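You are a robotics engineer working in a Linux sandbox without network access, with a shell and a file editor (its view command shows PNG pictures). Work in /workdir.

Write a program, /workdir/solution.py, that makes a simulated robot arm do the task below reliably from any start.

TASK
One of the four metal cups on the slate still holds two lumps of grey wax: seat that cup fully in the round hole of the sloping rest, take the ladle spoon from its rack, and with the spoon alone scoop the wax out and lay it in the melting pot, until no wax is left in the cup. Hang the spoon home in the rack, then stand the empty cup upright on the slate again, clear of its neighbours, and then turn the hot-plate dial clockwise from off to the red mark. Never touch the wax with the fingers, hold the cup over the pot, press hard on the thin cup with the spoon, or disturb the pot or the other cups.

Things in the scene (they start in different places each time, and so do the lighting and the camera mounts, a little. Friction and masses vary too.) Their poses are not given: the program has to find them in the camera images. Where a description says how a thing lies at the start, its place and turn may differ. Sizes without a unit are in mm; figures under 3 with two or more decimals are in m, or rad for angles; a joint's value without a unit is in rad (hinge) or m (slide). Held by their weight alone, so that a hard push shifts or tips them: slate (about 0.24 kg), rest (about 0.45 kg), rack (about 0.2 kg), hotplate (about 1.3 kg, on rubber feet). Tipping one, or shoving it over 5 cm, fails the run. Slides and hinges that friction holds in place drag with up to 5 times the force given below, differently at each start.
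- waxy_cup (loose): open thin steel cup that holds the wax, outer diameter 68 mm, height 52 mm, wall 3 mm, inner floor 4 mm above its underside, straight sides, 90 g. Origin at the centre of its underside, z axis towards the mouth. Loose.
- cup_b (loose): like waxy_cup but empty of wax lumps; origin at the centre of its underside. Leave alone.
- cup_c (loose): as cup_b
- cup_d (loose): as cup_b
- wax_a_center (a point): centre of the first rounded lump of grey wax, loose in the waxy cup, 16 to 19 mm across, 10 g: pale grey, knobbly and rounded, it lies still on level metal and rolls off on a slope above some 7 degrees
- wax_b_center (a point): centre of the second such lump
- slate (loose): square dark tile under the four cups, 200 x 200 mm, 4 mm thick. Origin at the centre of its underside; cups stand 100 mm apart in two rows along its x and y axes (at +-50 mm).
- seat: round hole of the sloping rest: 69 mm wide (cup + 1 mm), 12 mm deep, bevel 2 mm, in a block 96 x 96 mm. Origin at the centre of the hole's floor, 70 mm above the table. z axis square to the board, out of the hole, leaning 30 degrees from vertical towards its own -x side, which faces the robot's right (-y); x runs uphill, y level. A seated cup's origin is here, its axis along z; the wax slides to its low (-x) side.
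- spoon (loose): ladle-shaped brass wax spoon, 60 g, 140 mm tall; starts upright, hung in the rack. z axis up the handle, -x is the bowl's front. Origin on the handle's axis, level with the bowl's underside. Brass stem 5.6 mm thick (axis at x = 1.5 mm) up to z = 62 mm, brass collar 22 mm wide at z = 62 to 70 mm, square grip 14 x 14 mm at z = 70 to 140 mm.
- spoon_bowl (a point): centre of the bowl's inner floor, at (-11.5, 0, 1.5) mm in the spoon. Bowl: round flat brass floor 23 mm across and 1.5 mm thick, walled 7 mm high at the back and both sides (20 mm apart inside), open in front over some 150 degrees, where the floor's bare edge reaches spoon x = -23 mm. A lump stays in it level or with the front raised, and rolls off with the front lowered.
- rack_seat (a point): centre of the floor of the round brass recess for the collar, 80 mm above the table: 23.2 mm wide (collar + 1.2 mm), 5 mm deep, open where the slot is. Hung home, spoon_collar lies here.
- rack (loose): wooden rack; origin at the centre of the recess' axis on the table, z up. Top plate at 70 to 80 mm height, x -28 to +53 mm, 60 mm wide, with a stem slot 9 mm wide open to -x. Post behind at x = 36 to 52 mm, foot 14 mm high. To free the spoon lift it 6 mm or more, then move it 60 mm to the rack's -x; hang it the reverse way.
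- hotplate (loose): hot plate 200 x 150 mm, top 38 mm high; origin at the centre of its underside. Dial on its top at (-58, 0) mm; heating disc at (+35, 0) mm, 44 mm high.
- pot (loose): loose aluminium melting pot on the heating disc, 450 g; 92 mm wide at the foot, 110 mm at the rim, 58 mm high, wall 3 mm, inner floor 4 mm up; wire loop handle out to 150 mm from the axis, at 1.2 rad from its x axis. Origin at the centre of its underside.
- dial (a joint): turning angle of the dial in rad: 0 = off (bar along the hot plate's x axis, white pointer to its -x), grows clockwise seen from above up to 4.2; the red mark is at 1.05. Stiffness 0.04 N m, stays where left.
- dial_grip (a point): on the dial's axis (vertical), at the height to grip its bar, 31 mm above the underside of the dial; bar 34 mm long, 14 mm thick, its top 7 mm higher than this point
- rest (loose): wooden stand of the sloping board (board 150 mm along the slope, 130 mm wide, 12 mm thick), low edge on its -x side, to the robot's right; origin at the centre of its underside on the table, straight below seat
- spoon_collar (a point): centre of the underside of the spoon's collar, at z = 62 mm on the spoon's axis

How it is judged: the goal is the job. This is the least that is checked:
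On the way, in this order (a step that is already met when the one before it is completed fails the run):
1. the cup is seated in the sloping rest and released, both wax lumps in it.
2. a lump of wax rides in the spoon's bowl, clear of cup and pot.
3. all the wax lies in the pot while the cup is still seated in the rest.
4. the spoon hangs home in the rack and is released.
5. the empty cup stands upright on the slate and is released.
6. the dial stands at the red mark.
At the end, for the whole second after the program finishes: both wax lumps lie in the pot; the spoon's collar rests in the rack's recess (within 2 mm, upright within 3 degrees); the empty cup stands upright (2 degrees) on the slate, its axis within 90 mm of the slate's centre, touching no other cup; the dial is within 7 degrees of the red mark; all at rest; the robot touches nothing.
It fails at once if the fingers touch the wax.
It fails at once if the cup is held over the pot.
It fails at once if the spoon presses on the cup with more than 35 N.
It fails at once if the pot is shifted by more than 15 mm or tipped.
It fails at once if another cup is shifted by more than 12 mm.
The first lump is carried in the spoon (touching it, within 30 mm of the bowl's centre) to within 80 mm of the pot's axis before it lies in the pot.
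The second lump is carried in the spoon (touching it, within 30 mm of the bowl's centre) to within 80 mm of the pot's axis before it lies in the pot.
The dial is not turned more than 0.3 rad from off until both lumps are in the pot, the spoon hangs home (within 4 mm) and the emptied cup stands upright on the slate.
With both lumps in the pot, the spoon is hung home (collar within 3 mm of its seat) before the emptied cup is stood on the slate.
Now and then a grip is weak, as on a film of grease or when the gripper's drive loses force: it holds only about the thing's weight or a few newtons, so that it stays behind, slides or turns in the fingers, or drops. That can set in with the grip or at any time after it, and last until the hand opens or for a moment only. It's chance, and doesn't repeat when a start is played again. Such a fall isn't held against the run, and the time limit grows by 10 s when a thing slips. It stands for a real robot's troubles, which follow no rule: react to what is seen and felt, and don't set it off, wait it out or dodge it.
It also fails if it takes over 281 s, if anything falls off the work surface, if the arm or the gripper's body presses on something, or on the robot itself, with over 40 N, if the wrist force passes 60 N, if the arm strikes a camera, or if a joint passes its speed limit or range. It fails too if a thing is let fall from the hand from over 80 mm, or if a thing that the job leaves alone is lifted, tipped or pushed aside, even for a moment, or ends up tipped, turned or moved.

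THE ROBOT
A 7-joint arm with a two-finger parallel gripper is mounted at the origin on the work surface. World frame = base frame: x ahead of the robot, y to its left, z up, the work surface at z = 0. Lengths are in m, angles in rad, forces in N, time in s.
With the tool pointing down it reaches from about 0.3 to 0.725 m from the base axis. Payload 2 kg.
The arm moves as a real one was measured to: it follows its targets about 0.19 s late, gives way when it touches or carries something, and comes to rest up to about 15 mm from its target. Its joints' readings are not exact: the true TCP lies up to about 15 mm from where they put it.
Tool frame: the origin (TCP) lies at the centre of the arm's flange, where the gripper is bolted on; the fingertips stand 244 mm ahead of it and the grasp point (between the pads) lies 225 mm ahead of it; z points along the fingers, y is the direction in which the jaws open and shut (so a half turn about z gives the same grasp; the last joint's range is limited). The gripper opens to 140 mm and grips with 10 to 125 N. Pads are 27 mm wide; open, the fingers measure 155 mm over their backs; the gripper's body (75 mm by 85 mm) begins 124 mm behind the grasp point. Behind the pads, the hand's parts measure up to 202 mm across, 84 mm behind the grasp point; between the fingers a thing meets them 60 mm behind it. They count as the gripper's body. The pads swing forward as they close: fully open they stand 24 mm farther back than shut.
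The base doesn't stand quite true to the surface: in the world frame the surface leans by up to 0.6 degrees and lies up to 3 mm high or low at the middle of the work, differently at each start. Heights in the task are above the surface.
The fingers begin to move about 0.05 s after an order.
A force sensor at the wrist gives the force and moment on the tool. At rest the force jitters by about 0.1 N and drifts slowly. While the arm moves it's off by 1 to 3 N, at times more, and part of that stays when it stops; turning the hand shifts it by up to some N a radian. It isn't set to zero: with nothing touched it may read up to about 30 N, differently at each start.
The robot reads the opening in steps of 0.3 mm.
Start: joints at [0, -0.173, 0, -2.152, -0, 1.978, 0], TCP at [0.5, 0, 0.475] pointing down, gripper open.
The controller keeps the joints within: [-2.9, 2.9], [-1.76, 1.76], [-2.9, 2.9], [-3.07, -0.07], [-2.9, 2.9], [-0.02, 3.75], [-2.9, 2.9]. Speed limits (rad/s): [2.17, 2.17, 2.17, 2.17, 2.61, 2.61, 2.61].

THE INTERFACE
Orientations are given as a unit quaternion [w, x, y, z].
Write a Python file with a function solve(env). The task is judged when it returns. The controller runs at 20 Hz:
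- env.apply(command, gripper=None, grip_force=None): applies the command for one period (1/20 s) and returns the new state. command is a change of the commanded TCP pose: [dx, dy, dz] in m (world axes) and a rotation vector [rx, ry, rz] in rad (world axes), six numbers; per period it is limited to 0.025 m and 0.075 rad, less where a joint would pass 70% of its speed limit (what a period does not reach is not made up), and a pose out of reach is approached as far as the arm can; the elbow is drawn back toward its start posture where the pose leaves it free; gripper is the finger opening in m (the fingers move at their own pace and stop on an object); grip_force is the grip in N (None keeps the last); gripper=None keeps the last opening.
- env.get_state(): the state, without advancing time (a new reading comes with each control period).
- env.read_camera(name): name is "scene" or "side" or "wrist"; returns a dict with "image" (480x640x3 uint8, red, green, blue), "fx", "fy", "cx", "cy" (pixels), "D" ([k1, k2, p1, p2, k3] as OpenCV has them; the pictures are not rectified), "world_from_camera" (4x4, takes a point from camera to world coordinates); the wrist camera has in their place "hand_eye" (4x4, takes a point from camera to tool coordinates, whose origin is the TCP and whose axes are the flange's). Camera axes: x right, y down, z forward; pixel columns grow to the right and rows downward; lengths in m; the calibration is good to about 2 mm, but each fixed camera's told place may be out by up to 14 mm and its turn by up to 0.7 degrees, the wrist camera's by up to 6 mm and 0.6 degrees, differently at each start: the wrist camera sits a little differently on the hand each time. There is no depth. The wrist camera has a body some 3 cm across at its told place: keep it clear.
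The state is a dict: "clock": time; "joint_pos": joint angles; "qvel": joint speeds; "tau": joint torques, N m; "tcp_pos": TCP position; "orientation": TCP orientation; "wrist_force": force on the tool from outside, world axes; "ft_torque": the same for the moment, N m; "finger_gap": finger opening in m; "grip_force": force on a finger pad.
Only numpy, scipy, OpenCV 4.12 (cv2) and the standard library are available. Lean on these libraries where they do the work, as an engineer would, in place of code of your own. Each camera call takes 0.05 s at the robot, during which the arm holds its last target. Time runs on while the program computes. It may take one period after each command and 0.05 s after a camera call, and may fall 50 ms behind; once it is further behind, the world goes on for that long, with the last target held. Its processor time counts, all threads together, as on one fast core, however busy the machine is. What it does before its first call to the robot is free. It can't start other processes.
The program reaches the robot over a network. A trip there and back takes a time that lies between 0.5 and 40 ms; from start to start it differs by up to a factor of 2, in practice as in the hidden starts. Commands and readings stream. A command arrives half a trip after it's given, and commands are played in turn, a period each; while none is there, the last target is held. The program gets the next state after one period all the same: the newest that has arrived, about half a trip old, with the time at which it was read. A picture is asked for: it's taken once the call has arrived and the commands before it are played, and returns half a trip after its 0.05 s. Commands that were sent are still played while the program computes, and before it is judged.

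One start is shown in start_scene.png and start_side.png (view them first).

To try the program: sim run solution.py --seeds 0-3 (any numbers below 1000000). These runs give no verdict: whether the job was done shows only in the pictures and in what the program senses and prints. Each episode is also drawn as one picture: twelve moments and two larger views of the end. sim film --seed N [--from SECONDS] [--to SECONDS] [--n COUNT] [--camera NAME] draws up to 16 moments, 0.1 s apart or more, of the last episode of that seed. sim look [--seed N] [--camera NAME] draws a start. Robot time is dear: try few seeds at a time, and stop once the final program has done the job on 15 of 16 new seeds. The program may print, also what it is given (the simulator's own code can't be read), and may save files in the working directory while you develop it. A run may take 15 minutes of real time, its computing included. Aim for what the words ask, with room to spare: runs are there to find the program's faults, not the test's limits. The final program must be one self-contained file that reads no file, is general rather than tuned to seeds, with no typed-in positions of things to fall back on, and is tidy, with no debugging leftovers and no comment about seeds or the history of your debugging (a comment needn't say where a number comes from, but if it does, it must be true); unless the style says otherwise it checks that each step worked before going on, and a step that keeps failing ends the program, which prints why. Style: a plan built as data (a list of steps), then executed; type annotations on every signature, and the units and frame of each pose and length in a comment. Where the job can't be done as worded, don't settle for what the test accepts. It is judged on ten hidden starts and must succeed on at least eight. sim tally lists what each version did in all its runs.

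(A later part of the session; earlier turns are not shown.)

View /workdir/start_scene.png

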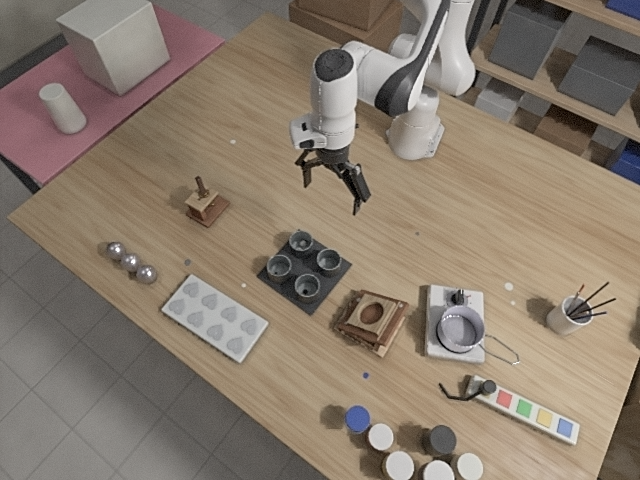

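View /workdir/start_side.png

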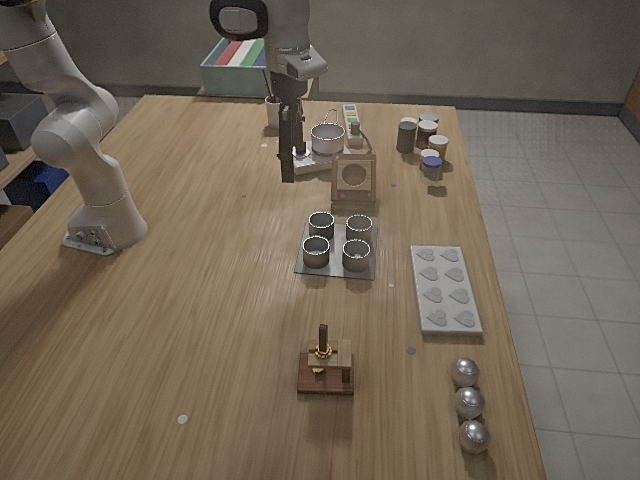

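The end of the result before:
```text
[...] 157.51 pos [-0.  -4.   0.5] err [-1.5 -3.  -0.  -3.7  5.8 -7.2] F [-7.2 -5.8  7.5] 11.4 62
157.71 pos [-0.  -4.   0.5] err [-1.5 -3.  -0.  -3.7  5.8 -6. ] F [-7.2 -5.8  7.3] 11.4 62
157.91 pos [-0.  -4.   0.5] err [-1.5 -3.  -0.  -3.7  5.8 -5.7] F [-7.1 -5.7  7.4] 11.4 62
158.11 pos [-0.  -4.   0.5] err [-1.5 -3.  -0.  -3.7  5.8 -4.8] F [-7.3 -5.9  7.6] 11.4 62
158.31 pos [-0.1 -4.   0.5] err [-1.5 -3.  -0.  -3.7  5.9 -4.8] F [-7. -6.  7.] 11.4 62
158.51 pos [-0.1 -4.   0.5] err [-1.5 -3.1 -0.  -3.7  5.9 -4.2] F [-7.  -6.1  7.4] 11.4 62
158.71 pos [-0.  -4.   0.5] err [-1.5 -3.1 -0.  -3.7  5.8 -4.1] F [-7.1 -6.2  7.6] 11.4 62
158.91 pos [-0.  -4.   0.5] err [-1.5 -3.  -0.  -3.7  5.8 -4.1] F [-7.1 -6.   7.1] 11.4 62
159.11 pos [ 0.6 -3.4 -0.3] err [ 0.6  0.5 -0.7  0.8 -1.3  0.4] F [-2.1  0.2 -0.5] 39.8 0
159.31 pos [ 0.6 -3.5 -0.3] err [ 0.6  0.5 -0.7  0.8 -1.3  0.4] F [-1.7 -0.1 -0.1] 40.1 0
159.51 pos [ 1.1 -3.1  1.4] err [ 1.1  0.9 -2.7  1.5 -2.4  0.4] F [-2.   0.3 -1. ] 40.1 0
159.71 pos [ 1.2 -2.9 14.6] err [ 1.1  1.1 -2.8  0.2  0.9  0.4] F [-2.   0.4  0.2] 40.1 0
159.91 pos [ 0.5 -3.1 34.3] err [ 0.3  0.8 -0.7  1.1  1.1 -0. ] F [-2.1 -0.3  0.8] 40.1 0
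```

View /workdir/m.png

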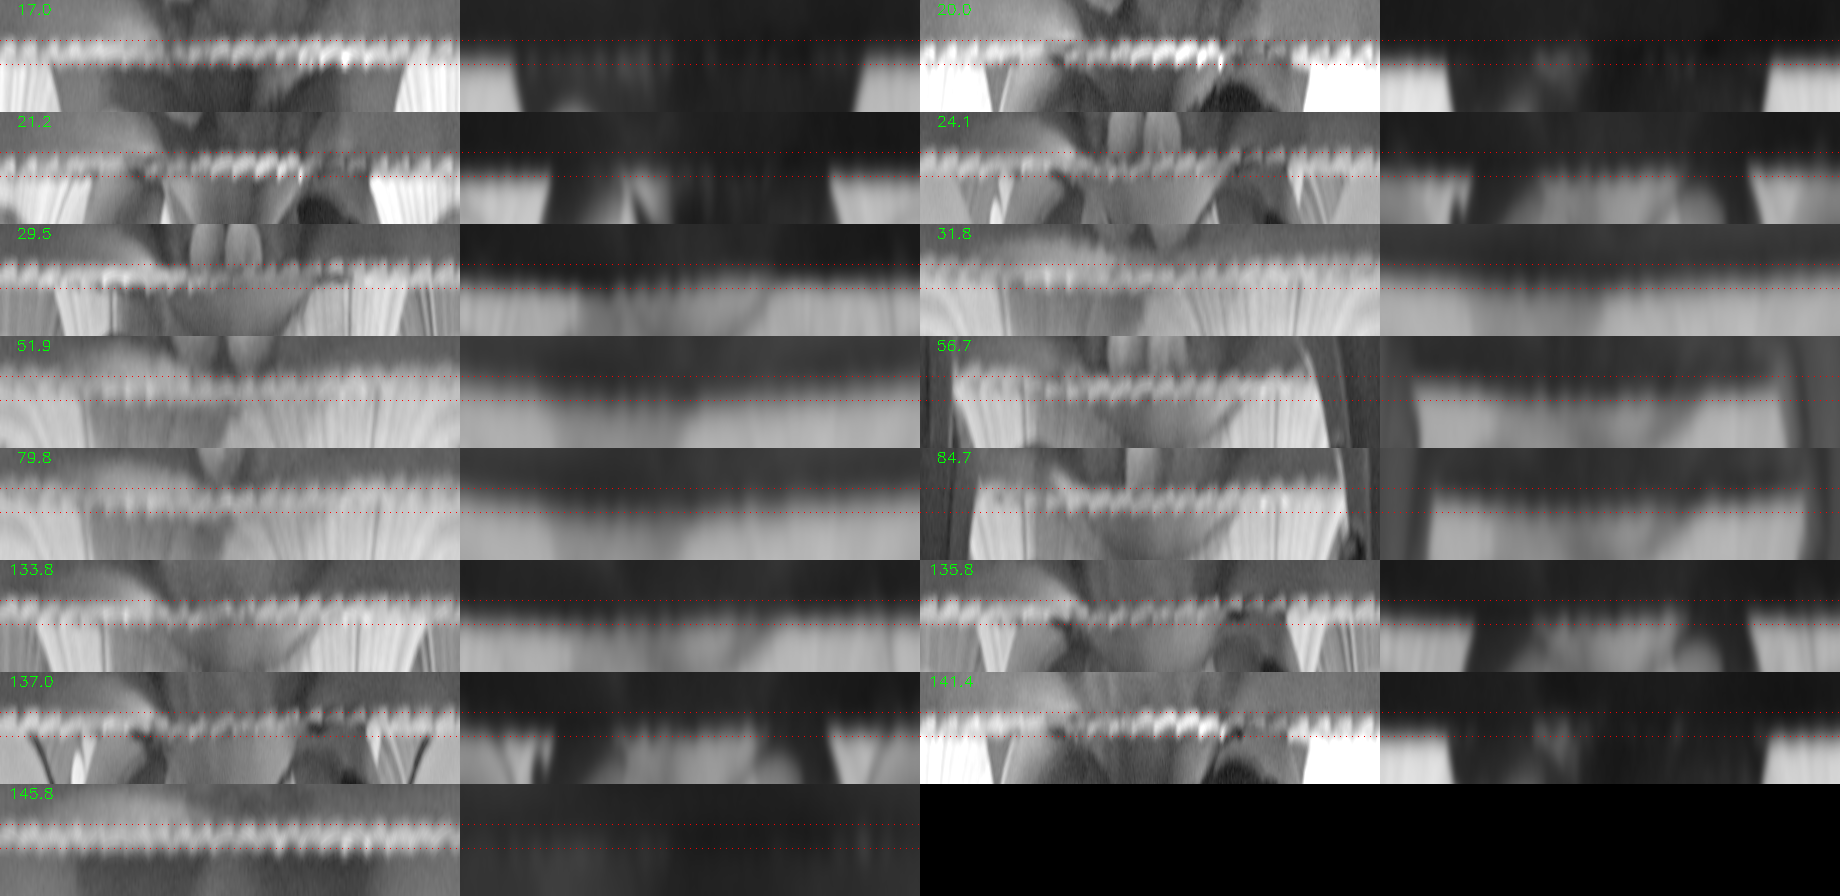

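```bash
cd /workdir; cat > dev/t7.py <<'E'
from lib import *
def hot(p):
    o=rectangle(-p[0],p[0],p[1],38,RED,1,skirt=p[2])
    return Model(o+circle((-58,0,38+p[3]),p[4],LIGHT,1,20,arc=(60,300))+line((-58-13,0,76),(-58-5,0,76),(0,1,0),RIDGE,1)+line((-58+p[5],-1,76),(-58+p[5],1,76),(-1,0,0),LIGHT,-1,4)+line((-58+p[6],-1,76),(-58+p[6],1,76),(1,0,0),LIGHT,-1,4)+circle((35,0,102),p[7],RIDGE,1,20,arc=(90,270)),[((-10, -45, 44), (80, 45, 100)),((-75,-7,50),(-41,7,75))])
sets=[]
for r,q,g in ((2,shift(.00412,.00146,-.0003)@turn(z=-.008),upright([.4929,.2745,-.001],.08)),(3,shift(-.0004,.00015,.0031),upright([.501,.403,-.003],.38))):
    log,shots,it=pickle.load(open(f'data/r{r}.pk','rb'))
    sets.append((g,[(View(c,tool(s)@inverse(TOOL_TO_HAND)@inverse(q)@TOOL_TO_HAND@c['hand_eye']),hot) for t,n,c,s in shots[1:] if t[0]=='h']))
log,shots,notes=pickle.load(open('data/r1.pk','rb'))
sets.append((upright([.480,.343,-.002],.12),[(View(shots[i][2],cam),hot) for n,i,cam,e,b,p,sh,t in notes[5:-1] if n in('hot plate','dial')]))
p,P=shapefit(sets,[99,74,20,10,17,-15.5,-3,53.5],[.02,.02,.02,.02,.02,.1],np.array([3,3,15,10,2,2,2,2]))
sheet([draw(v,[(hot(p),q)],620,5) for (_,S),q in zip(sets,P) for v,_ in S],3)
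E
python3 dev/t7.py
```

View /workdir/m.png

```text
shape
 [ 98.    73.02  11.    15.25  16.66 -14.14  -0.57  52.96]
 mad
 0.4926149825147368
 [490.76 273.87   5.42   3.9   -8.7   84.37]
 [500.11 401.41   1.83 -24.16 -28.64 378.5 ]
 [477.51 342.73   0.88 -18.33  11.87 122.32]
```

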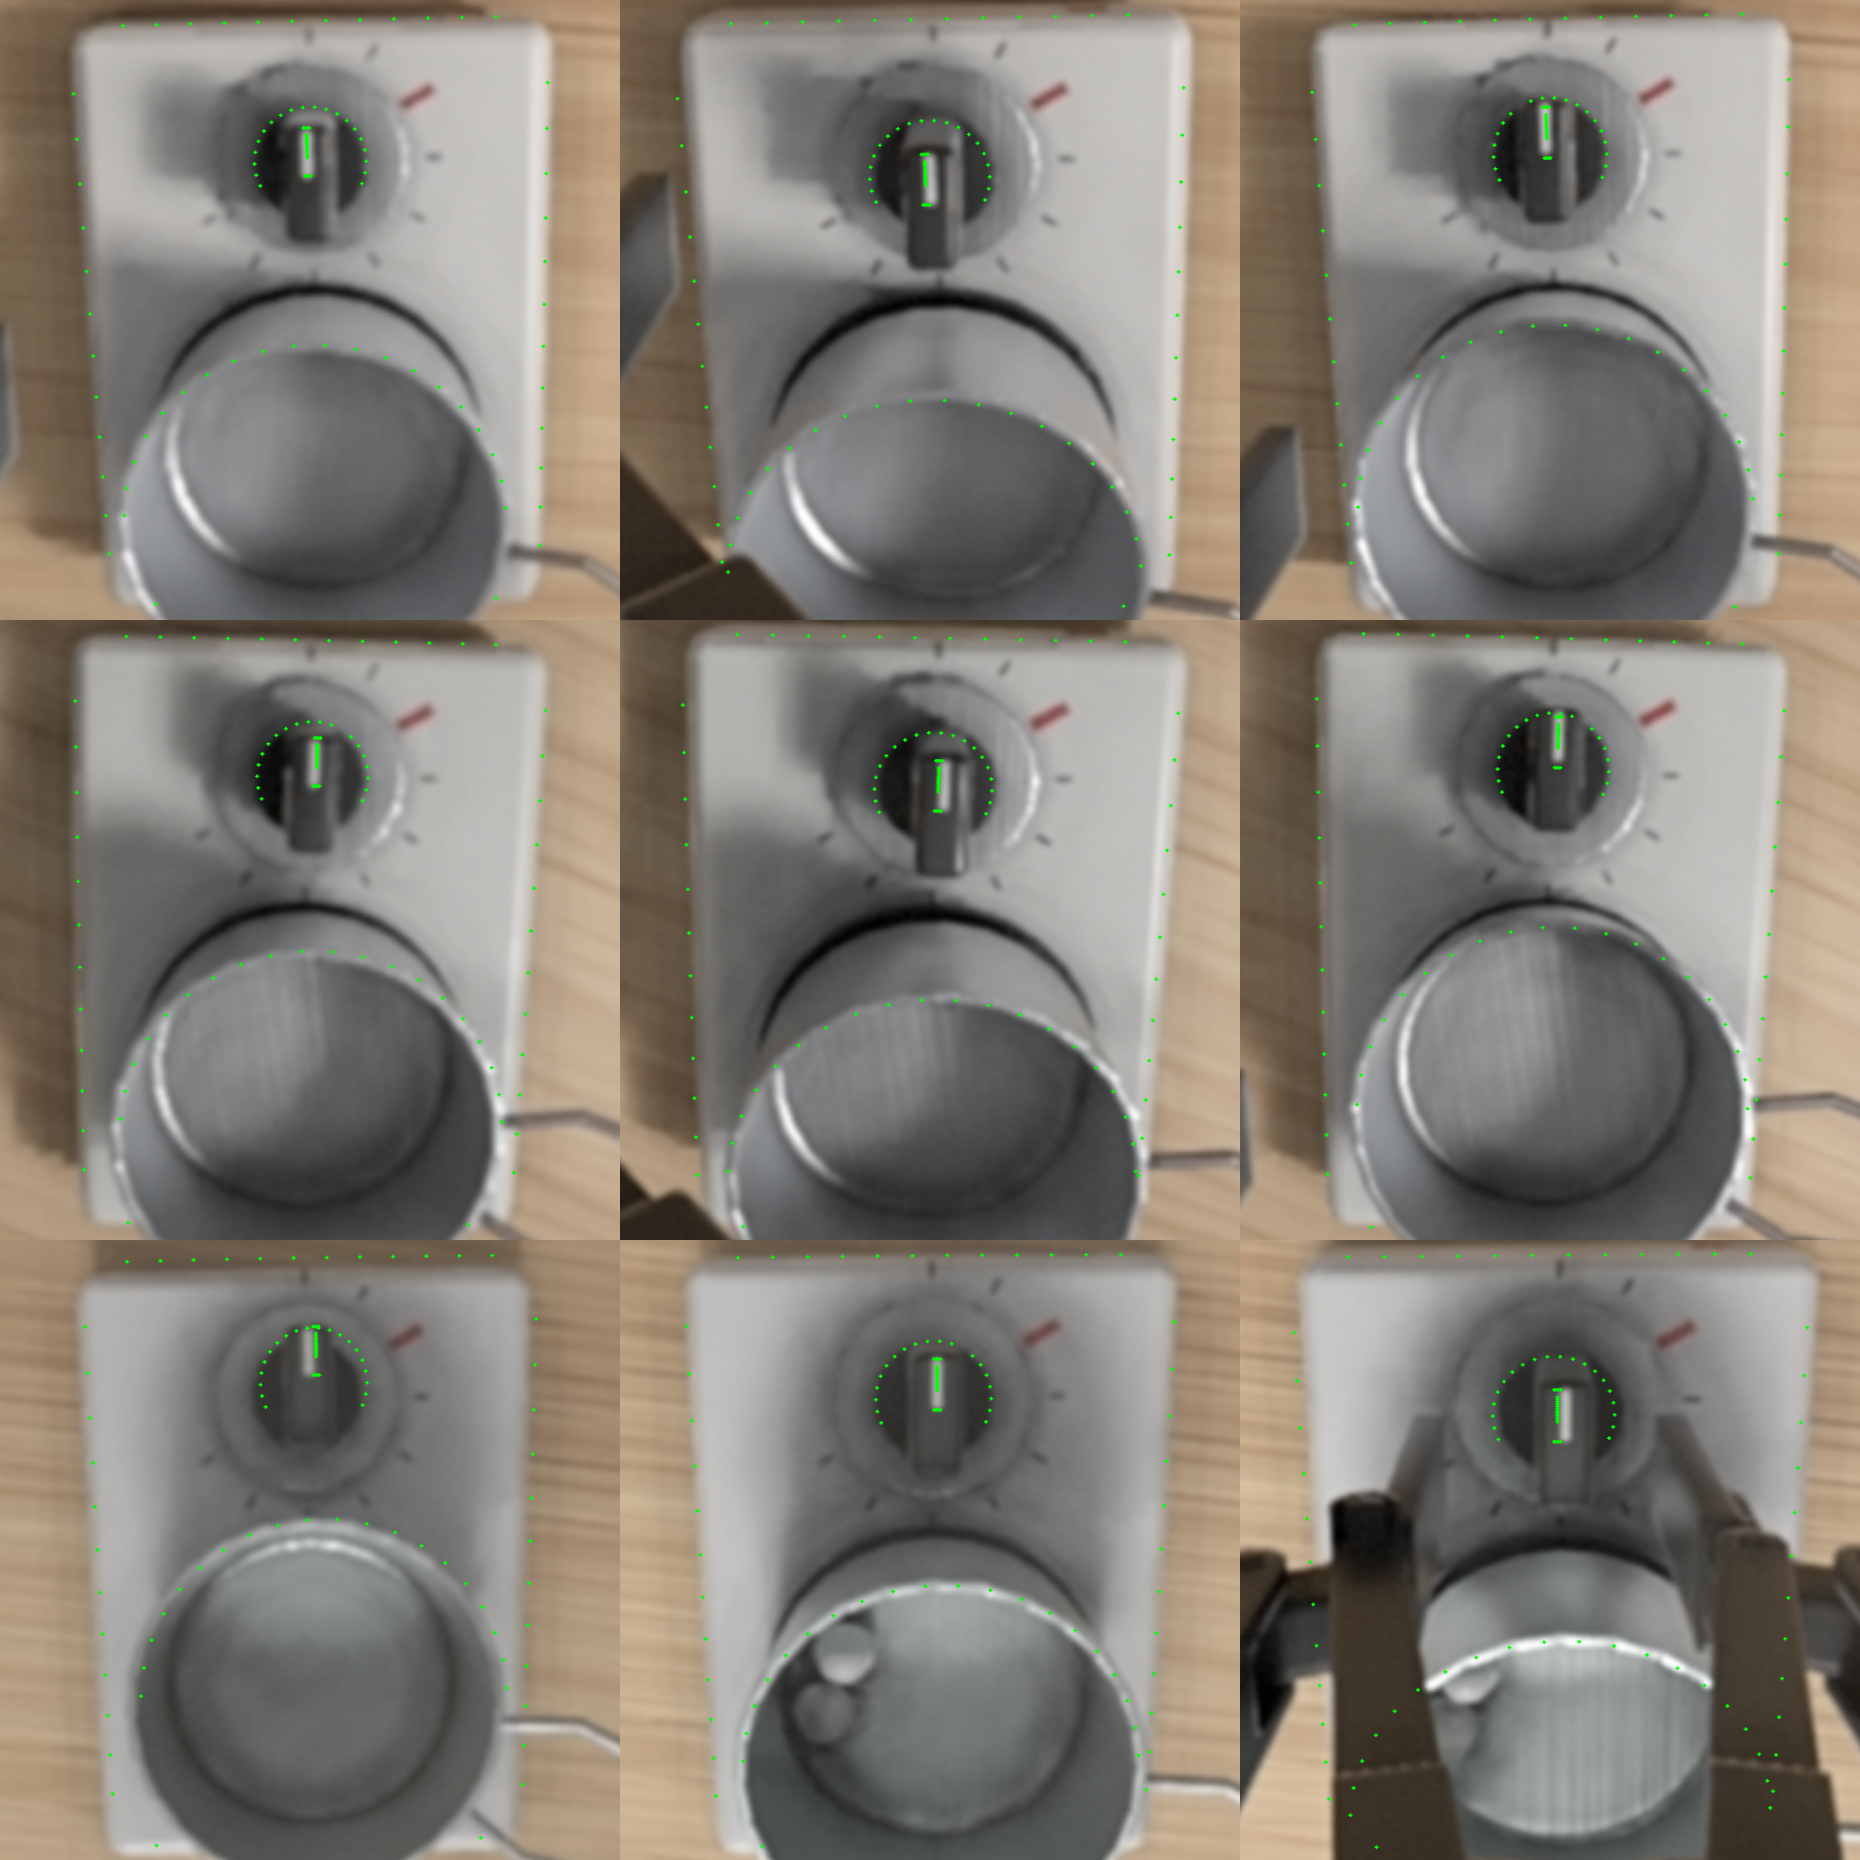

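```bash
cd /workdir; python3 - <<'E'
def sub(f,*pairs):
    t=open(f).read()
    for a,b in zip(pairs[::2],pairs[1::2]):
        assert a in t,a
        t=t.replace(a,b)
    open(f,'w').write(t)
sub('src/d_models.py','HOTPLATE = Model(rectangle(-100, 100, 75, 38, RED, 1, skirt=30)','HOTPLATE = Model(rectangle(-98, 98, 73, 38, RED, 1, skirt=12)',
'POT = Model(circle((0, 0, 58), 53.5, RIDGE, 1, 60))\n','',
'DIAL = Model(line((-14, 0, 38), (-4, 0, 38), (0, 1, 0), RIDGE, 1, 12) + rectangle(-17, 17, 7, 38, LIGHT, 1, 8))','POINTER = Model(rectangle(-14.3, -0.7, 1.7, 38, LIGHT, -1, 8))',
'RACK_FOOT = Model(','FILLED_SEAT = Model(SEAT.edges[:84] + CUP.edges[::2], [((-30, -30, 13), (30, 30, 51))])\nRACK_FOOT = Model(')
sub('src/b_arm.py','''    def follow(self, path: Callable[[float], Pose], duration: float, soft: Array | None = None) -> None:
        """Runs along hand poses path(0) to path(1) in duration (s), starting and ending gently."""
        count = max(int(np.ceil(duration / PERIOD)), 1)
        for u in np.arange(1, count + 1) / count:
            self.step(path(u * u * (3 - 2 * u)), soft)
''','''    def follow(self, path: Callable[[float], Pose], duration: float, soft: Array | None = None,
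               give: Callable[[Array], Array] | None = None) -> None:
        """Runs along hand poses path(0) to path(1) in duration (s), starting and ending gently. give turns
        the wrist force (N, world) into a velocity (m/s, world) with which the path is shifted."""
        count, aside = max(int(np.ceil(duration / PERIOD)), 1), np.zeros(3)
        for u in np.arange(1, count + 1) / count:
            if give is not None:
                aside += give(self.state["wrist_force"]) * PERIOD
            self.step(shift(*aside) @ path(u * u * (3 - 2 * u)), soft)
''','''    def fingers(self''','''    def grasp(self, width: float) -> float:
        """Closes slowly on a thing of a width (m), as the pads push forward while they close; returns the gap."""
        for gap in np.arange(width + 8 * MM, width - 8 * MM, -1.2 * MM):
            self.gap = gap
            self.step(self.goal, np.eye(3))
        return self.fingers(max(width - 14 * MM, 0.0), np.eye(3))

    def fingers(self''')
sub('src/e_job.py','''        self.pot = self.locate(view, POT, self.hotplate @ shift(35 * MM, 0, 44 * MM), 15 * MM, "pot",
                               (0.01, 0.01, 0.002, 1e-3, 1e-3, 1e-3), 0.3)
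''','''        self.pot = self.hotplate @ shift(35 * MM, 0, 44 * MM)
''','arm.fingers(0.05, ANY_WAY)','arm.grasp(68 * MM)','arm.fingers(0.0, ANY_WAY)','arm.grasp(14 * MM)','abs(gap - 68 * MM) < 4','abs(gap - 66 * MM) < 4','abs(gap - 14 * MM) < 3','abs(gap - 13 * MM) < 3',
'for gap in (OPEN, 100 * MM)','for gap in (100 * MM, OPEN)',
'''        self.cup = self.sight_cup(view, self.cup, 6 * MM)
        note("lumps"''','''        self.sight_cup(view, self.cup, 6 * MM)
        self.cup = self.locate(view, FILLED_SEAT, self.seat, 6 * MM, "filled")
        note("lumps"''',
'''        self.cup = self.sight_cup(self.look(), self.seat, 6 * MM)
''','''        view = self.look()
        self.seat = self.locate(view, FILLED_SEAT, self.seat, 6 * MM, "filled")
        self.cup = self.sight_cup(view, self.seat, 6 * MM)
''',
'cup = self.cup = self.sight_cup(view, self.cup, 8 * MM)','cup = self.cup = self.locate(view, FILLED_SEAT, self.cup, 8 * MM, "filled")',
'cup = self.cup = self.sight_cup(view, cup, 3 * MM)','cup = self.cup = self.locate(view, FILLED_SEAT, cup, 3 * MM, "filled", agree=0.4)',
'x = -np.sqrt((19 * MM) ** 2 - y ** 2) - 11.5 * MM','x = -np.sqrt((19.5 * MM) ** 2 - y ** 2) - 11.5 * MM + np.interp(u, (0, 0.5, 1), (0.5, 2, 3)) * MM',
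'''        arm.follow(raise_front, 4.5)
''','''        arm.follow(raise_front, 4.5)
        note("raised", (arm.state["wrist_force"] - zero) @ cup[:3, :3])
''',
'''        arm.settle()
        self.look()
        arm.move(self.hung @ shift(-65 * MM, 0, 13 * MM), 0.04)
''','''        arm.settle()
        self.rack_seen = self.locate(self.look(), RACK, self.rack, 3 * MM, "rack", (0.01, 0.01, 0.001, 1e-4, 1e-4, 0.1), 0.3)
        arm.move(self.hung @ shift(-65 * MM, 0, 13 * MM), 0.04)
''',
'''        arm.settle(0.4 * MM)
        self.look()
        for dx, dy in ((0, 0), (-1, 0), (1, 0), (0, 1), (0, -1), (-2, 0), (2, 0)):
            arm.move(self.hung @ shift(dx * MM, dy * MM, 8 * MM), 0.02)
            arm.settle(0.4 * MM)
            zero = arm.pause(0.2)
            arm.press(-15 * MM * self.hung[:3, 2], 3, zero, 0.008)
            at = (inverse(self.hung) @ arm.hand)[:3, 3]
            note("pressed", at * 1e3, (arm.state["wrist_force"] - zero) @ self.hung[:3, :3])
            arm.relax()
            if at[2] < 2 * MM:
                break
        else:
            raise StepFailed("the collar does not go into the recess")
''','''        arm.settle(0.5 * MM)
        rack = self.locate(self.look(), RACK, self.rack_seen, 3 * MM, "rack", (0.01, 0.01, 0.001, 1e-4, 1e-4, 0.1), 0.3)
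        hung = rack @ inverse(self.rack_seen) @ self.hung
        up = hung[:3, 2]
        zero = arm.pause(0.2)
        arm.move(hung @ shift(z=9 * MM), 0.02)
        arm.press(-15 * MM * up, 1.5, zero, 0.008)
        note("pressed", (inverse(hung) @ arm.hand)[:3, 3] * 1e3, (arm.state["wrist_force"] - zero) @ hung[:3, :3])
        depth = (inverse(hung) @ arm.goal)[2, 3]
        for t in np.arange(0, 8, PERIOD):
            if (inverse(hung) @ arm.hand)[2, 3] < 3 * MM:
                break
            depth += np.clip((arm.state["wrist_force"] - zero) @ up - 2, -2, 2) * 0.003 * PERIOD
            radius, angle = 1.1 * MM * np.sqrt(t), 11 * np.sqrt(t)
            arm.step(hung @ shift(radius * np.cos(angle), radius * np.sin(angle), depth), up[None])
        else:
            raise StepFailed("the collar does not go into the recess")
        arm.relax()
        arm.press(-10 * MM * up, 2.5, zero, 0.008, ANY_WAY)
        note("pressed", t, (inverse(hung) @ arm.hand)[:3, 3] * 1e3, (arm.state["wrist_force"] - zero) @ hung[:3, :3])
        arm.relax()
''',
'self.travel(self.hotplate @ shift(-0.02, 0, 0.16), 0.21)','self.travel(self.hotplate @ shift(0.02, 0, 0.16), 0.21)',
'''        dial = self.locate(view, DIAL, dial, 4 * MM, "dial", (0.004, 0.004, 0.001, 1e-4, 1e-4, 0.03), 0.3)''','''        dial = self.locate(view, POINTER, dial, 4 * MM, "dial", (0.004, 0.004, 0.001, 1e-4, 1e-4, 1e-4), 0.3)''',
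'''        arm.follow(lambda u: start @ turn(z=-1.05 * u), 2.5)
        arm.settle(MM, 1.5)
''','''        arm.follow(lambda u: start @ turn(z=-1.05 * u), 3, ANY_WAY, lambda force: 0.003 * (force - zero - np.clip(force - zero, -2, 2)))
        arm.pause(0.6, ANY_WAY)
''','''        arm.move(dial @ shift(z=43 * MM), 0.05)
        arm.settle()
''','''        arm.move(dial @ shift(z=41 * MM), 0.05)
        arm.settle(MM)
        zero = arm.pause(0.2)
''','view, DIAL, dial @ turn(z=-1.05)','view, POINTER, dial @ turn(z=-1.05)')
E
cat > dev/ev.py <<'E'
from lib import *
import sys
for r in sys.argv[1:]:
    log,shots,notes=pickle.load(open(f'data/r{r}.pk','rb'))
    S=[l[0] for l in log];F=np.array([s['wrist_force'] for s in S]);t=np.array([s['clock'] for s in S]);d=np.linalg.norm(F-np.median(F,0),axis=1)
    print(r,'peaks',' '.join('%.1f:%.0f'%(t[i],d[i]) for i in range(10,len(d)-10) if d[i]>8 and d[i]==d[i-10:i+11].max()))
    g=np.array([s['grip_force'] for s in S]);gap=np.array([s['finger_gap'] for s in S])*1e3;last=(0,0);o=[]
    for i in range(3,len(g)-3):
        if (abs(g[i]-last[0])>5 or g[i]>1 and abs(gap[i]-last[1])>.5) and (np.ptp(g[i:i+3])<5 or last[0]>50 and 1<g[i]): last=g[i],gap[i];o.append('%.1f:%.0fN/%.1f'%(t[i],g[i],gap[i]))
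    print('   ',*o)
E
dev/go.sh 2-5 > /dev/null; cut -c1-170 o.txt; python3 dev/ev.py 2 3 4 5
```

```text
seed 2: ran (149.17 s, 1.3 s of it while the program computed)
  peaks (forces smoothed over 0.04 s; joint_speed as a share of its limit): {'wrist_N': 7.14, 'joint_speed': 0.45}
  printed:
       0.0 step survey the table
       0.0 slate [487. -15.   0.] yaw -4.0 lean 0.0 share 0.96
       0.0 hot plate [475. 294.   0.] yaw 0.0 lean 0.0 share 1.00
       0.0 rest [685. 162.  70.] yaw 86.0 lean 30.0 share 0.87
       0.0 rack [ 604. -342.    0.] yaw -2.0 lean 0.0 share 0.97
       0.0 step calibrate the wrist camera
       3.2 fingers [4.06 1.37 0.17] yaw -0.5 lean 0.0 share 1.00
       3.2 step find the pot
       7.2 hot plate [493.34 273.23   5.66] yaw 4.2 lean 0.3 share 0.95
       7.2 step find the seat
      10.6 seat [693.71 134.35  68.66] yaw 84.4 lean 29.6 share 0.98
      12.4 seat [693.58 135.78  68.8 ] yaw 84.7 lean 29.4 share 0.94
      13.2 step find the waxy cup
      15.0 slate [499.54 -45.66   0.  ] yaw -3.8 lean 0.8 share 1.00
      15.0 scores [array([0.39, 0.36]), array([0.32, 0.2 ]), array([0.32, 0.22]), array([0.71, 0.7 ])]
      15.0 step seat the cup
      17.1 cup [551.33   3.15   2.28] yaw 84.7 lean 0.8 share 0.97
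      19.6 cup [552.01   4.5    2.02] yaw 84.7 lean 0.8 share 0.92
      19.6 grip [-1.35 -0.25 39.4  -0.03  0.4  -0.32] 0.06477999999999999 60.82671186910375
      20.9 cup [549.35   4.52  76.39] yaw 84.7 lean 0.6 share 0.90
      20.9 grip [-1.42 -0.24 39.47 -0.03  0.4  -0.32] 60.826537270240806
      23.8 cup [691.25 125.12  84.13] yaw 84.6 lean 29.3 share 0.67
      23.8 grip [-0.41 -0.26 37.2  -0.03  0.4  -0.32] 60.8391192720228
      27.3 pressed [ 1.54 -1.4  -1.05] [1.51 2.06 7.67]
      28.0 filled [695.14 137.95  68.85] yaw 84.2 lean 29.6 share 0.86
      28.0 cup [694.99 138.89  68.15] yaw 84.2 lean 29.6 share 0.82
      28.0 seated [ 0.46  0.25 -1.06]
      30.1 cup [696.08 136.78  66.24] yaw 84.2 lean 29.6 share 0.96
      30.1 filled [696.43 135.53  69.04] yaw 84.1 lean 29.9 share 0.96
      30.1 lumps [(array([-19.5,  -9.5,  12.5]), 0.5973852872848511), (array([-20.5,   8. ,  12.5]), 0.5574436783790588)]
      30.1 step take the spoon
      33.6 rack [ 605.67 -381.86   -4.21] yaw -3.0 lean 1.2 share 0.89
      34.9 rack [ 605.4  -382.76   -4.88] yaw -2.6 lean 1.4 share 0.85
      36.2 rack [ 606.26 -379.93   -3.45] yaw -2.3 lean 1.1 share 0.87
      39.3 grip [  0.55   0.52 100.07  -0.92   0.19   1.46] 0.013271999999999999 58.212366700172424
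      41.8 rack [ 606.24 -379.49   -0.99] yaw -2.7 lean 1.1 share 0.84
      43.9 step scoop
      48.6 filled [696.57 134.26  67.72] yaw 84.0 lean 29.8 share 0.97
      48.6 lumps [(array([-19.5,   8. ,  12.5]), 0.5962828993797302), (array([-18.5,  -9.5,  12.5]), 0.5875480771064758)]
      54.2 filled [695.03 136.14  67.75] yaw 84.2 lean 29.5 share 0.85
      54.2 bowl [688.79 139.    91.32] yaw 84.1 lean 32.7 share 1.00
      54.2 touch [4.38 5.33 2.73] [6.39 6.62 4.6 ] [-1.56 -0.77 98.31 -0.92  0.19  1.46]
      56.9 slid False [-18.18   8.34   4.21] -17.40143672229394 [ 0.56 -1.02  0.93]
      62.0 raised [ 0.81 -0.51 -0.8 ]
      72.7 step scoop
      75.4 filled [696.23 135.08  68.96] yaw 84.2 lean 29.9 share 0.95
      75.4 lumps [(array([-20.5,  -8.5,  12.5]), 0.43477895855903625), (array([-11. ,   8. ,  12.5]), 0.3140662908554077)]
      81.2 filled [694.91 135.93  67.92] yaw 84.1 lean 29.7 share 0.86
      81.2 bowl [708.58 138.76  90.94] yaw 84.3 lean 33.0 share 1.00
      81.2 touch [  7.67 -13.23   4.52] [  7.38 -13.22   4.6 ] [-1.27 -0.78 98.22 -0.92  0.19  1.46]
      83.9 slid False [-13.51  -9.75   4.64] -17.112203247974822 [3.12 0.81 1.5 ]
      89.0 raised [-0.28  0.51 -0.39]
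      99.3 step hang the spoon
     110.3 rack [ 606.52 -380.11   -1.19] yaw -2.5 lean 1.1 share 0.85
     112.5 pressed [0.23 0.03 0.19] [0.16 0.7  1.94]
     112.6 pressed 0.0 [ 0.23 -0.02  0.14] [-0.42  0.68  2.74]
     114.5 rack [ 606.1  -382.2    -4.32] yaw -2.5 lean 1.3 share 0.86
     114.5 step stand the cup
     118.5 cup [696.05 134.51  67.42] yaw 84.1 lean 29.7 share 0.74
     122.2 cup [696.18 137.19  68.21] yaw 84.1 lean 29.7 share 0.72
     122.2 grip [-4.35 -0.29 39.41 -0.4   1.04 -0.31] 0.06477999999999999 60.648638972998015
     123.4 cup [693.87 126.56  87.81] yaw 84.0 lean 29.7 share 0.72
     123.4 grip [-4.31 -0.36 38.88 -0.4   1.04 -0.31] 60.71793164155679
     127.6 cup [552.21   1.63  10.45] yaw 84.7 lean 0.8 share 0.93
     127.6 grip [-5.17 -0.31 41.36 -0.4   1.04 -0.31] 60.7440081697132
     131.9 cup [557.44  -3.35   3.66] yaw 84.7 lean 0.8 share 1.00
     131.9 stood [-3.88 -5.16 -0.67]
     131.9 step turn the dial
     136.2 hot plate [491.64 272.67   4.33] yaw 4.5 lean 0.5 share 1.00
     137.8 dial [433.73 269.99  37.7 ] yaw 4.5 lean 0.5 share 1.00
     144.0 turned [-0.   -0.    0.    0.01 -0.   -1.05]
     147.7 dial [433.52 270.65  33.6 ] yaw -55.6 lean 0.5 share 1.00
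    KEY 1.02446
seed 3: ran (155.78 s, 1.31 s of it while the program computed)
  peaks (forces smoothed over 0.04 s; joint_speed as a share of its limit): {'wrist_N': 7.43, 'joint_speed': 0.47}
  printed:
       0.0 step survey the table
       0.0 slate [ 592. -189.    0.] yaw 0.0 lean 0.0 share 0.97
       0.0 hot plate [490. 405.   0.] yaw 20.0 lean 0.0 share 1.00
       0.0 rest [589. 165.  70.] yaw 93.0 lean 30.0 share 0.87
       0.0 rack [ 529. -471.    0.] yaw -17.0 lean 0.0 share 0.76
       0.0 step calibrate the wrist camera
       3.3 fingers [-0.42  0.09  3.33] yaw 0.0 lean 0.0 share 1.00
       3.3 step find the pot
       7.3 hot plate [502.1  402.5    2.23] yaw 21.5 lean 1.4 share 0.89
       7.3 step find the seat
      10.7 seat [592.69 153.4   66.09] yaw 92.8 lean 28.6 share 1.00
      12.4 seat [591.65 155.42  66.78] yaw 93.1 lean 29.4 share 0.86
      13.2 step find the waxy cup
      15.0 slate [ 593.16 -201.49   -0.89] yaw 0.4 lean 1.8 share 0.99
      15.0 scores [array([0.39, 0.39]), array([0.28, 0.27]), array([0.29, 0.22]), array([0.71, 0.69])]
      15.0 step seat the cup
      17.0 cup [ 641.56 -147.76    2.75] yaw 93.1 lean 1.8 share 1.00
      19.7 cup [ 641.38 -146.25    2.21] yaw 93.1 lean 1.8 share 0.90
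      19.7 grip [-1.23 -0.36 39.63 -1.03 -0.6  -0.55] 0.06477999999999999 60.7596771681051
      20.9 cup [ 639.17 -145.45   75.77] yaw 93.2 lean 1.5 share 0.88
      20.9 grip [-1.27 -0.31 39.48 -1.03 -0.6  -0.55] 60.78541650650763
      24.6 cup [590.72 147.04  80.88] yaw 93.1 lean 29.4 share 0.83
      24.6 grip [-1.05 -0.38 39.12 -1.03 -0.6  -0.55] 60.791275967390675
      29.4 pressed [ 0.97  0.01 -1.61] [1.28 2.14 6.88]
      30.0 filled [591.49 156.31  66.69] yaw 93.2 lean 29.3 share 0.82
      30.0 cup [591.41 157.39  65.75] yaw 93.2 lean 29.3 share 0.88
      30.0 seated [ 0.49  0.05 -1.35]
      32.3 cup [593.24 155.28  64.91] yaw 93.2 lean 29.3 share 0.96
      32.3 filled [593.43 153.96  67.23] yaw 93.0 lean 29.3 share 0.97
      32.3 lumps [(array([-20.5,   7. ,  12.5]), 0.6766178011894226), (array([-17.5, -11. ,  12.5]), 0.5257436037063599)]
      32.3 step take the spoon
      36.8 rack [ 518.5  -498.21   -3.58] yaw -10.0 lean 1.6 share 0.96
      38.4 rack [ 519.37 -499.05   -3.95] yaw -10.2 lean 1.7 share 0.98
      39.7 rack [ 519.97 -496.51   -3.88] yaw -10.0 lean 1.7 share 0.96
      43.7 grip [ 0.47  0.81 99.89  0.14  0.18 -0.13] 0.013271999999999999 58.19802403450012
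      45.8 rack [ 519.74 -496.15   -3.85] yaw -10.2 lean 1.7 share 0.90
      47.9 step scoop
      53.2 filled [594.03 151.74  65.75] yaw 92.8 lean 29.2 share 0.93
      53.2 lumps [(array([-20. ,   7. ,  12.5]), 0.6855940818786621), (array([-17.5, -11.5,  12.5]), 0.611607551574707)]
      58.1 filled [591.88 154.25  65.91] yaw 92.9 lean 29.5 share 0.84
      58.1 bowl [587.32 152.1   90.28] yaw 92.7 lean 32.1 share 1.00
      58.1 touch [3.17 3.67 2.49] [3.52 4.54 4.6 ] [ 0.03 -0.05 97.79  0.14  0.18 -0.13]
      60.7 slid False [-17.96   7.21   4.  ] -17.915356541246954 [ 1.05 -0.58  0.29]
      65.7 raised [ 1.06 -1.36 -0.69]
      77.1 step scoop
      80.1 filled [593.95 153.32  65.91] yaw 92.9 lean 29.1 share 0.96
      80.1 lumps [(array([-20.5,  -4.5,  12.5]), 0.6020673513412476), (array([ 7. ,  2. , 12.5]), 0.32117336988449097)]
      84.8 filled [591.8  154.51  65.96] yaw 93.0 lean 29.4 share 0.82
      84.8 bowl [600.7  156.34  90.16] yaw 93.0 lean 32.1 share 1.00
      84.8 touch [ 5.82 -9.13  4.35] [ 5.73 -9.17  4.6 ] [ 0.11  0.   97.54  0.14  0.18 -0.13]
      87.6 slid False [-18.61  -5.04   4.06] -18.86126984060193 [ 0.97 -0.22  2.61]
      92.6 raised [ 1.04 -0.76 -1.22]
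     103.7 step hang the spoon
     114.9 rack [ 519.57 -495.88   -3.98] yaw -10.4 lean 1.7 share 0.90
     117.3 pressed [ 0.84 -0.14  0.03] [-0.5   0.08  2.5 ]
     117.4 pressed 0.0 [ 0.87 -0.16  0.  ] [-0.79  0.21  3.6 ]
     119.3 rack [ 518.15 -497.57   -2.81] yaw -10.4 lean 1.5 share 0.91
     119.3 step stand the cup
     123.6 cup [592.09 155.64  64.91] yaw 93.0 lean 29.4 share 0.88
     128.0 cup [591.7  157.3   65.83] yaw 93.0 lean 29.4 share 0.82
     128.0 grip [-2.67 -0.28 39.16  0.16  0.76 -0.4 ] 0.06477999999999999 60.85721241426654
     129.2 cup [591.75 146.83  84.35] yaw 92.9 lean 29.4 share 0.89
     129.2 grip [-2.84 -0.37 39.51  0.16  0.76 -0.4 ] 60.75868054671446
     133.8 cup [ 642.96 -150.67   11.73] yaw 93.1 lean 1.8 share 0.92
     133.8 grip [-3.01 -0.42 40.08  0.16  0.76 -0.4 ] 60.77612221655727
     138.1 cup [ 646.5  -155.04    2.58] yaw 93.1 lean 1.8 share 1.00
     138.1 stood [-4.18 -3.58 -1.1 ]
     138.1 step turn the dial
     142.6 hot plate [500.62 401.44   1.72] yaw 21.6 lean 1.6 share 0.92
     144.3 dial [444.72 384.18  33.97] yaw 21.6 lean 1.6 share 1.00
     150.6 turned [-0.   -0.    0.    0.03 -0.   -1.05]
     154.3 dial [444.85 383.99  29.81] yaw -38.3 lean 1.6 share 1.00
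    KEY 1.01744
seed 4: ran (153.42 s, 1.43 s of it while the program computed)
  peaks (forces smoothed over 0.04 s; joint_speed as a share of its limit): {'wrist_N': 8.22, 'joint_speed': 0.45}
  printed:
       0.0 step survey the table
       0.0 slate [ 559. -246.    0.] yaw -3.0 lean 0.0 share 0.86
       0.0 hot plate [502. 303.   0.] yaw 23.0 lean 0.0 share 1.00
       0.0 rest [694. 117.  70.] yaw 87.0 lean 30.0 share 0.78
       0.0 rack [ 478. -471.    0.] yaw -11.0 lean 0.0 share 0.84
       0.0 step calibrate the wrist camera
       2.8 fingers [-1.47  0.3  -3.99] yaw 0.2 lean 0.0 share 0.99
       2.8 step find the pot
       6.2 hot plate [535.02 301.24   7.68] yaw 23.7 lean 0.3 share 0.92
       6.2 step find the seat
       9.4 seat [715.77 106.15  69.93] yaw 85.7 lean 28.0 share 0.94
      11.4 seat [715.   109.71  70.24] yaw 86.1 lean 28.8 share 0.91
      12.2 step find the waxy cup
      14.2 slate [ 581.79 -246.55    4.98] yaw -4.0 lean 1.5 share 0.97
      14.2 scores [array([0.4 , 0.38]), array([0.68, 0.66]), array([0.27, 0.22]), array([0.33, 0.24])]
      14.2 step seat the cup
      15.7 cup [ 534.74 -189.96    7.51] yaw 86.0 lean 1.5 share 1.00
      19.0 cup [ 535.02 -188.42    7.29] yaw 86.0 lean 1.5 share 0.90
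      19.0 grip [-1.49 -0.23 39.42 -0.33 -0.05  0.2 ] 0.06477999999999999 61.05056966668258
      20.3 cup [ 533.78 -188.1    82.16] yaw 86.1 lean 1.5 share 0.81
      20.3 grip [-1.49 -0.17 39.13 -0.33 -0.05  0.2 ] 61.04860599487779
      24.4 cup [713.57 101.94  84.08] yaw 86.1 lean 28.7 share 0.89
      24.4 grip [-1.64 -0.37 39.68 -0.33 -0.05  0.2 ] 61.1921825756599
      28.0 pressed [ 0.59 -0.03 -2.16] [0.95 2.56 7.65]
      28.7 filled [714.89 110.77  69.59] yaw 86.2 lean 29.0 share 0.82
      28.7 cup [714.7  111.72  68.66] yaw 86.2 lean 29.0 share 0.93
      28.7 seated [ 0.36  0.26 -1.27]
      30.8 cup [716.21 109.38  67.51] yaw 86.2 lean 29.0 share 0.99
      30.8 filled [716.57 108.49  69.79] yaw 85.8 lean 29.4 share 0.97
      30.8 lumps [(array([-20.5,  -5. ,  12.5]), 0.5896742343902588), (array([-17. ,  13.5,  12.5]), 0.5873708724975586)]
      30.8 step take the spoon
      34.8 rack [ 491.6  -473.36   26.76] yaw -13.1 lean 1.8 share 0.73
      36.2 rack [ 492.95 -476.13    4.17] yaw -13.7 lean 2.0 share 0.88
      37.7 rack [ 494.41 -472.74    3.34] yaw -13.6 lean 2.0 share 0.91
      41.2 grip [ 0.68  0.88 99.99  0.48 -0.67 -0.13] 0.013271999999999999 58.19032073020935
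      43.9 rack [ 494.42 -471.99    4.58] yaw -14.0 lean 2.0 share 0.89
      46.0 step scoop
      51.2 filled [717.13 106.95  69.3 ] yaw 85.7 lean 28.9 share 0.94
      51.2 lumps [(array([-20.5,  -4.5,  12.5]), 0.6150408983230591), (array([-16.5,  13.5,  12.5]), 0.6066925525665283)]
      56.8 filled [715.44 108.5   69.06] yaw 85.8 lean 29.0 share 0.86
      56.8 bowl [722.23 108.65  93.62] yaw 85.7 lean 31.8 share 1.00
      56.8 touch [ 4.22 -7.36  1.9 ] [ 5.33 -6.54  4.6 ] [-0.56  0.07 97.34  0.48 -0.67 -0.13]
      59.5 slid False [-18.51  -5.15   4.09] -18.86126984060193 [ 1.81 -0.05  0.91]
      64.5 raised [ 1.57 -0.63  0.88]
      75.6 step scoop
      78.5 filled [716.42 108.47  70.03] yaw 85.7 lean 29.3 share 0.92
      78.5 lumps [(array([-20. ,   8.5,  12.5]), 0.5915380716323853), (array([-4.5, -4. , 12.5]), 0.29548001289367676)]
      83.5 filled [715.18 109.19  69.42] yaw 85.9 lean 29.2 share 0.87
      83.5 bowl [709.32 114.23  93.05] yaw 85.7 lean 32.4 share 1.00
      83.5 touch [7.81 6.31 5.11] [7.76 6.31 4.6 ] [-0.48  0.06 97.85  0.48 -0.67 -0.13]
      86.2 slid False [-17.41   9.11   3.91] -17.112203247974822 [-0.29 -0.05  0.84]
      91.3 raised [ 1.56 -0.29  0.52]
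     101.9 step hang the spoon
     113.5 rack [ 494.87 -471.95    3.21] yaw -14.0 lean 2.0 share 0.90
     115.6 pressed [ 0.46 -0.07  1.34] [-0.8   0.48  2.96]
     115.9 pressed 0.0 [ 0.49 -0.01  1.34] [-1.07 -0.11  2.67]
     117.8 rack [ 493.71 -474.03    2.23] yaw -14.3 lean 2.0 share 0.89
     117.8 step stand the cup
     122.1 cup [715.61 109.96  67.23] yaw 85.9 lean 29.2 share 0.96
     125.6 cup [715.76 112.3   68.9 ] yaw 85.9 lean 29.2 share 0.86
     125.6 grip [-4.09 -0.38 39.05  0.26  0.7  -0.09] 0.06477999999999999 60.59798297654197
     126.9 cup [713.1  102.54  87.68] yaw 85.8 lean 29.2 share 0.85
     126.9 grip [-4.17 -0.4  39.24  0.26  0.7  -0.09] 60.710325552063296
     131.8 cup [ 536.38 -193.14   16.25] yaw 86.1 lean 1.6 share 0.94
     131.8 grip [-3.99 -0.23 39.12  0.26  0.7  -0.09] 60.731977996911155
     136.2 cup [ 539.44 -197.66    7.02] yaw 86.0 lean 1.5 share 1.00
     136.2 stood [-4.29 -4.33 -0.41]
     136.2 step turn the dial
     140.3 hot plate [533.57 301.64   6.25] yaw 23.7 lean 0.5 share 0.95
     142.0 dial [479.09 282.27  39.6 ] yaw 23.7 lean 0.5 share 1.00
     148.2 turned [-0.   -0.    0.    0.01 -0.   -1.05]
     152.0 dial [478.98 282.01  35.45] yaw -36.4 lean 0.5 share 1.00
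    KEY 1.03155
seed 5: ran (128.85 s, 1.41 s of it while the program computed)
  peaks (forces smoothed over 0.04 s; joint_speed as a share of its limit): {'wrist_N': 6.93, 'joint_speed': 0.46}
  printed:
       0.0 step survey the table
       0.0 slate [ 598. -159.    0.] yaw 0.0 lean 0.0 share 0.95
       0.0 hot plate [559. 258.   0.] yaw 3.0 lean 0.0 share 1.00
       0.0 rest [676.  48.  70.] yaw 86.0 lean 30.0 share 0.89
       0.0 rack [ 511. -345.    0.] yaw 4.0 lean 0.0 share 1.00
       0.0 step calibrate the wrist camera
       2.8 fingers [-4.66  1.83 -1.64] yaw -0.3 lean 0.0 share 0.99
       2.8 step find the pot
       6.3 hot plate [572.87 261.07   4.77] yaw 3.9 lean 0.4 share 0.97
       6.3 step find the seat
       9.8 seat [679.72  45.52  66.51] yaw 83.0 lean 29.6 share 0.95
      11.6 seat [679.27  49.24  67.29] yaw 83.3 lean 29.7 share 0.92
      12.4 step find the waxy cup
      14.1 slate [ 605.16 -155.96   -0.61] yaw -2.2 lean 0.9 share 0.99
      14.1 scores [array([0.3 , 0.27]), array([0.33, 0.27]), array([0.74, 0.69]), array([0.44, 0.38])]
      14.1 step seat the cup
      16.4 cup [ 651.16 -205.98    1.22] yaw 83.3 lean 0.9 share 0.99
      19.0 cup [ 652.42 -204.61    1.52] yaw 83.3 lean 0.9 share 0.79
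      19.0 grip [-1.64  0.27 39.14  0.07 -0.13 -0.06] 0.065096 60.83180825924501
      20.2 cup [ 649.46 -203.43   74.7 ] yaw 83.2 lean 0.6 share 0.78
      20.2 grip [-1.95  0.15 39.65  0.07 -0.13 -0.06] 60.803963154321536
      23.6 cup [678.77  40.26  81.03] yaw 83.3 lean 29.7 share 0.74
      23.6 grip [-1.49  0.54 38.94  0.07 -0.13 -0.06] 60.76515524473507
      27.6 pressed [ 0.82 -0.85 -1.41] [2.22 1.9  6.74]
      28.3 filled [679.87  50.43  67.36] yaw 83.7 lean 29.6 share 0.84
      28.3 cup [679.96  51.36  66.48] yaw 83.7 lean 29.6 share 0.81
      28.3 seated [ 0.38  0.01 -1.23]
      30.6 cup [680.96  48.84  65.55] yaw 83.7 lean 29.6 share 0.93
      30.6 filled [681.26  47.48  68.34] yaw 83.4 lean 29.7 share 0.95
      30.6 lumps [(array([-20. ,  -8. ,  12.5]), 0.6712989807128906), (array([-20. ,  10.5,  12.5]), 0.6330397129058838)]
      30.6 step take the spoon
      33.6 rack [ 509.9  -346.87   -3.44] yaw 7.2 lean 1.3 share 0.92
      34.8 rack [ 510.64 -346.85   -5.9 ] yaw 6.8 lean 0.9 share 1.00
      36.1 rack [ 511.32 -344.8    -3.03] yaw 7.0 lean 0.6 share 0.93
      39.4 grip [ 0.68  0.64 99.98  0.31 -0.55  0.62] 0.013271999999999999 58.211649656295776
      41.0 rack [ 511.63 -344.13   -2.95] yaw 7.2 lean 0.6 share 0.82
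      43.1 step scoop
      47.5 filled [681.    45.9   67.26] yaw 83.2 lean 29.7 share 0.89
      47.5 lumps [(array([-19.5,  -8. ,  12.5]), 0.6729263067245483), (array([-19. ,  10. ,  12.5]), 0.6121492385864258)]
      53.1 filled [679.75  48.29  66.36] yaw 83.6 lean 29.5 share 0.72
      53.1 bowl [690.19  45.9   94.4 ] yaw 83.2 lean 32.7 share 1.00
      53.1 touch [  5.12 -10.98   3.59] [  6.59 -10.11   4.6 ] [-0.84 -0.22 99.05  0.31 -0.55  0.62]
      55.7 slid False [-17.38  -8.94   4.25] -17.40143672229394 [2.06 0.88 2.3 ]
      60.8 raised [ 2.4  -0.26 -0.52]
      71.8 step scoop
      74.7 filled [680.29  45.86  67.35] yaw 83.5 lean 29.6 share 0.92
      74.7 lumps [(array([-20.5,   3. ,  12.5]), 0.6530060768127441), (array([-12.5, -13.5,  12.5]), 0.250549852848053)]
      81.0 filled [679.67  48.53  66.08] yaw 83.6 lean 29.3 share 0.73
      81.0 bowl [679.23  49.13  91.  ] yaw 83.5 lean 32.6 share 1.00
      81.0 touch [5.65 0.73 5.27] [5.6 1.  4.6] [-0.76 -0.51 99.71  0.31 -0.55  0.62]
      83.7 slid False [-18.96   3.25   3.87] -19.21874085365636 [ 1.72 -0.21  2.19]
      88.7 raised [ 2.84 -0.6  -0.75]
      99.4 step hang the spoon
     109.9 rack [ 511.18 -344.07   -2.99] yaw 7.0 lean 0.6 share 0.85
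     112.0 pressed [0.13 0.13 0.04] [-0.28  0.26  2.05]
     112.8 pressed 0.0 [ 0.24  0.04 -0.01] [-0.81  0.44  2.64]
     114.7 rack [ 510.61 -346.61   -4.74] yaw 6.7 lean 0.7 share 0.97
     114.7 step stand the cup
     118.5 cup [680.16  49.71  65.95] yaw 83.6 lean 29.3 share 0.85
     121.7 cup [681.37  50.31  66.79] yaw 83.6 lean 29.3 share 0.76
     121.7 grip [-1.86  0.55 39.21 -0.98  1.02  0.09] 0.066676 5.4818522121559
     123.0 cup [680.82  42.21  76.04] yaw 83.5 lean 29.5 share 0.47
     123.0 grip [ 2.04  1.36 48.64 -0.98  1.02  0.09] 5.4876080084068235
     127.4 cup [ 650.82 -212.     14.06] yaw 83.3 lean 1.0 share 0.07
    Traceback (most recent call last):
      File "/workdir/dev/run.py", line 876, in solve
        try: _solve(e)
             ~~~~~~^^^
      File "/workdir/dev/run.py", line 859, in solve
        step.action(job)
        ~~~~~~~~~~~^^^^^
      File "/workdir/dev/run.py", line 661, in stand_cup
        self.check_cup()
        ~~~~~~~~~~~~~~^^
      File "/workdir/dev/run.py", line 613, in check_cup
        self.cup = self.sight_cup(view, self.arm.hand @ inverse(self.grip), 4 * MM)
                   ~~~~~~~~~~~~~~^^^^^^^^^^^^^^^^^^^^^^^^^^^^^^^^^^^^^^^^^^^^^^^^^^
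      File "/workdir/dev/run.py", line 596, in sight_cup
        return self.locate(view, CUP, guess, reach, "cup", (0.005, 0.005, 0.005, 1e-4, 1e-4, 1e-4), 0.45)
               ~~~~~~~~~~~^^^^^^^^^^^^^^^^^^^^^^^^^^^^^^^^^^^^^^^^^^^^^^^^^^^^^^^^^^^^^^^^^^^^^^^^^^^^^^^
      File "/workdir/dev/run.py", line 523, in locate
        require(share > agree, f"cannot make out the {name} ({share:.0%} of its edges seen)")
        ~~~~~~~^^^^^^^^^^^^^^^^^^^^^^^^^^^^^^^^^^^^^^^^^^^^^^^^^^^^^^^^^^^^^^^^^^^^^^^^^^^^^^
      File "/workdir/dev/run.py", line 482, in require
        raise StepFailed(why)
    program.StepFailed: cannot make out the cup (7% of its edges seen)
    
    KEY 1.02082
seed 2 drawn, picture: /workdir/pics/film_44_2.png
seed 3 drawn, picture: /workdir/pics/film_44_3.png
seed 4 drawn, picture: /workdir/pics/film_44_4.png
seed 5 drawn, picture: /workdir/pics/film_44_5.png
4 run
2 peaks 26.7:10 27.4:8
    19.2:57N/65.1 27.6:5N/67.3 38.8:58N/13.3 112.7:0N/15.5 121.8:56N/65.1 129.1:7N/67.0 129.2:0N/79.0 140.1:59N/11.7 144.1:8N/13.9 144.2:0N/25.6
3 peaks 29.4:8
    19.3:58N/64.8 29.6:0N/68.9 43.2:53N/13.3 57.7:59N/13.3 117.5:0N/17.1 127.5:58N/64.8 135.4:0N/68.9 146.6:59N/11.7 150.7:0N/15.8
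4 peaks 28.1:9 125.0:8
    18.6:61N/64.8 28.3:4N/67.0 40.8:58N/13.3 116.0:0N/15.5 125.2:57N/65.1 133.5:4N/67.3 144.0:2N/16.4 144.3:59N/11.4 148.3:8N/13.9 148.4:0N/25.6
5 peaks 18.6:10 121.2:11
    18.6:61N/65.1 27.9:37N/66.0 27.9:0N/76.8 38.9:58N/13.3 112.9:11N/13.9 113.0:0N/25.0 121.5:9N/66.7 123.4:0N/55.9
```

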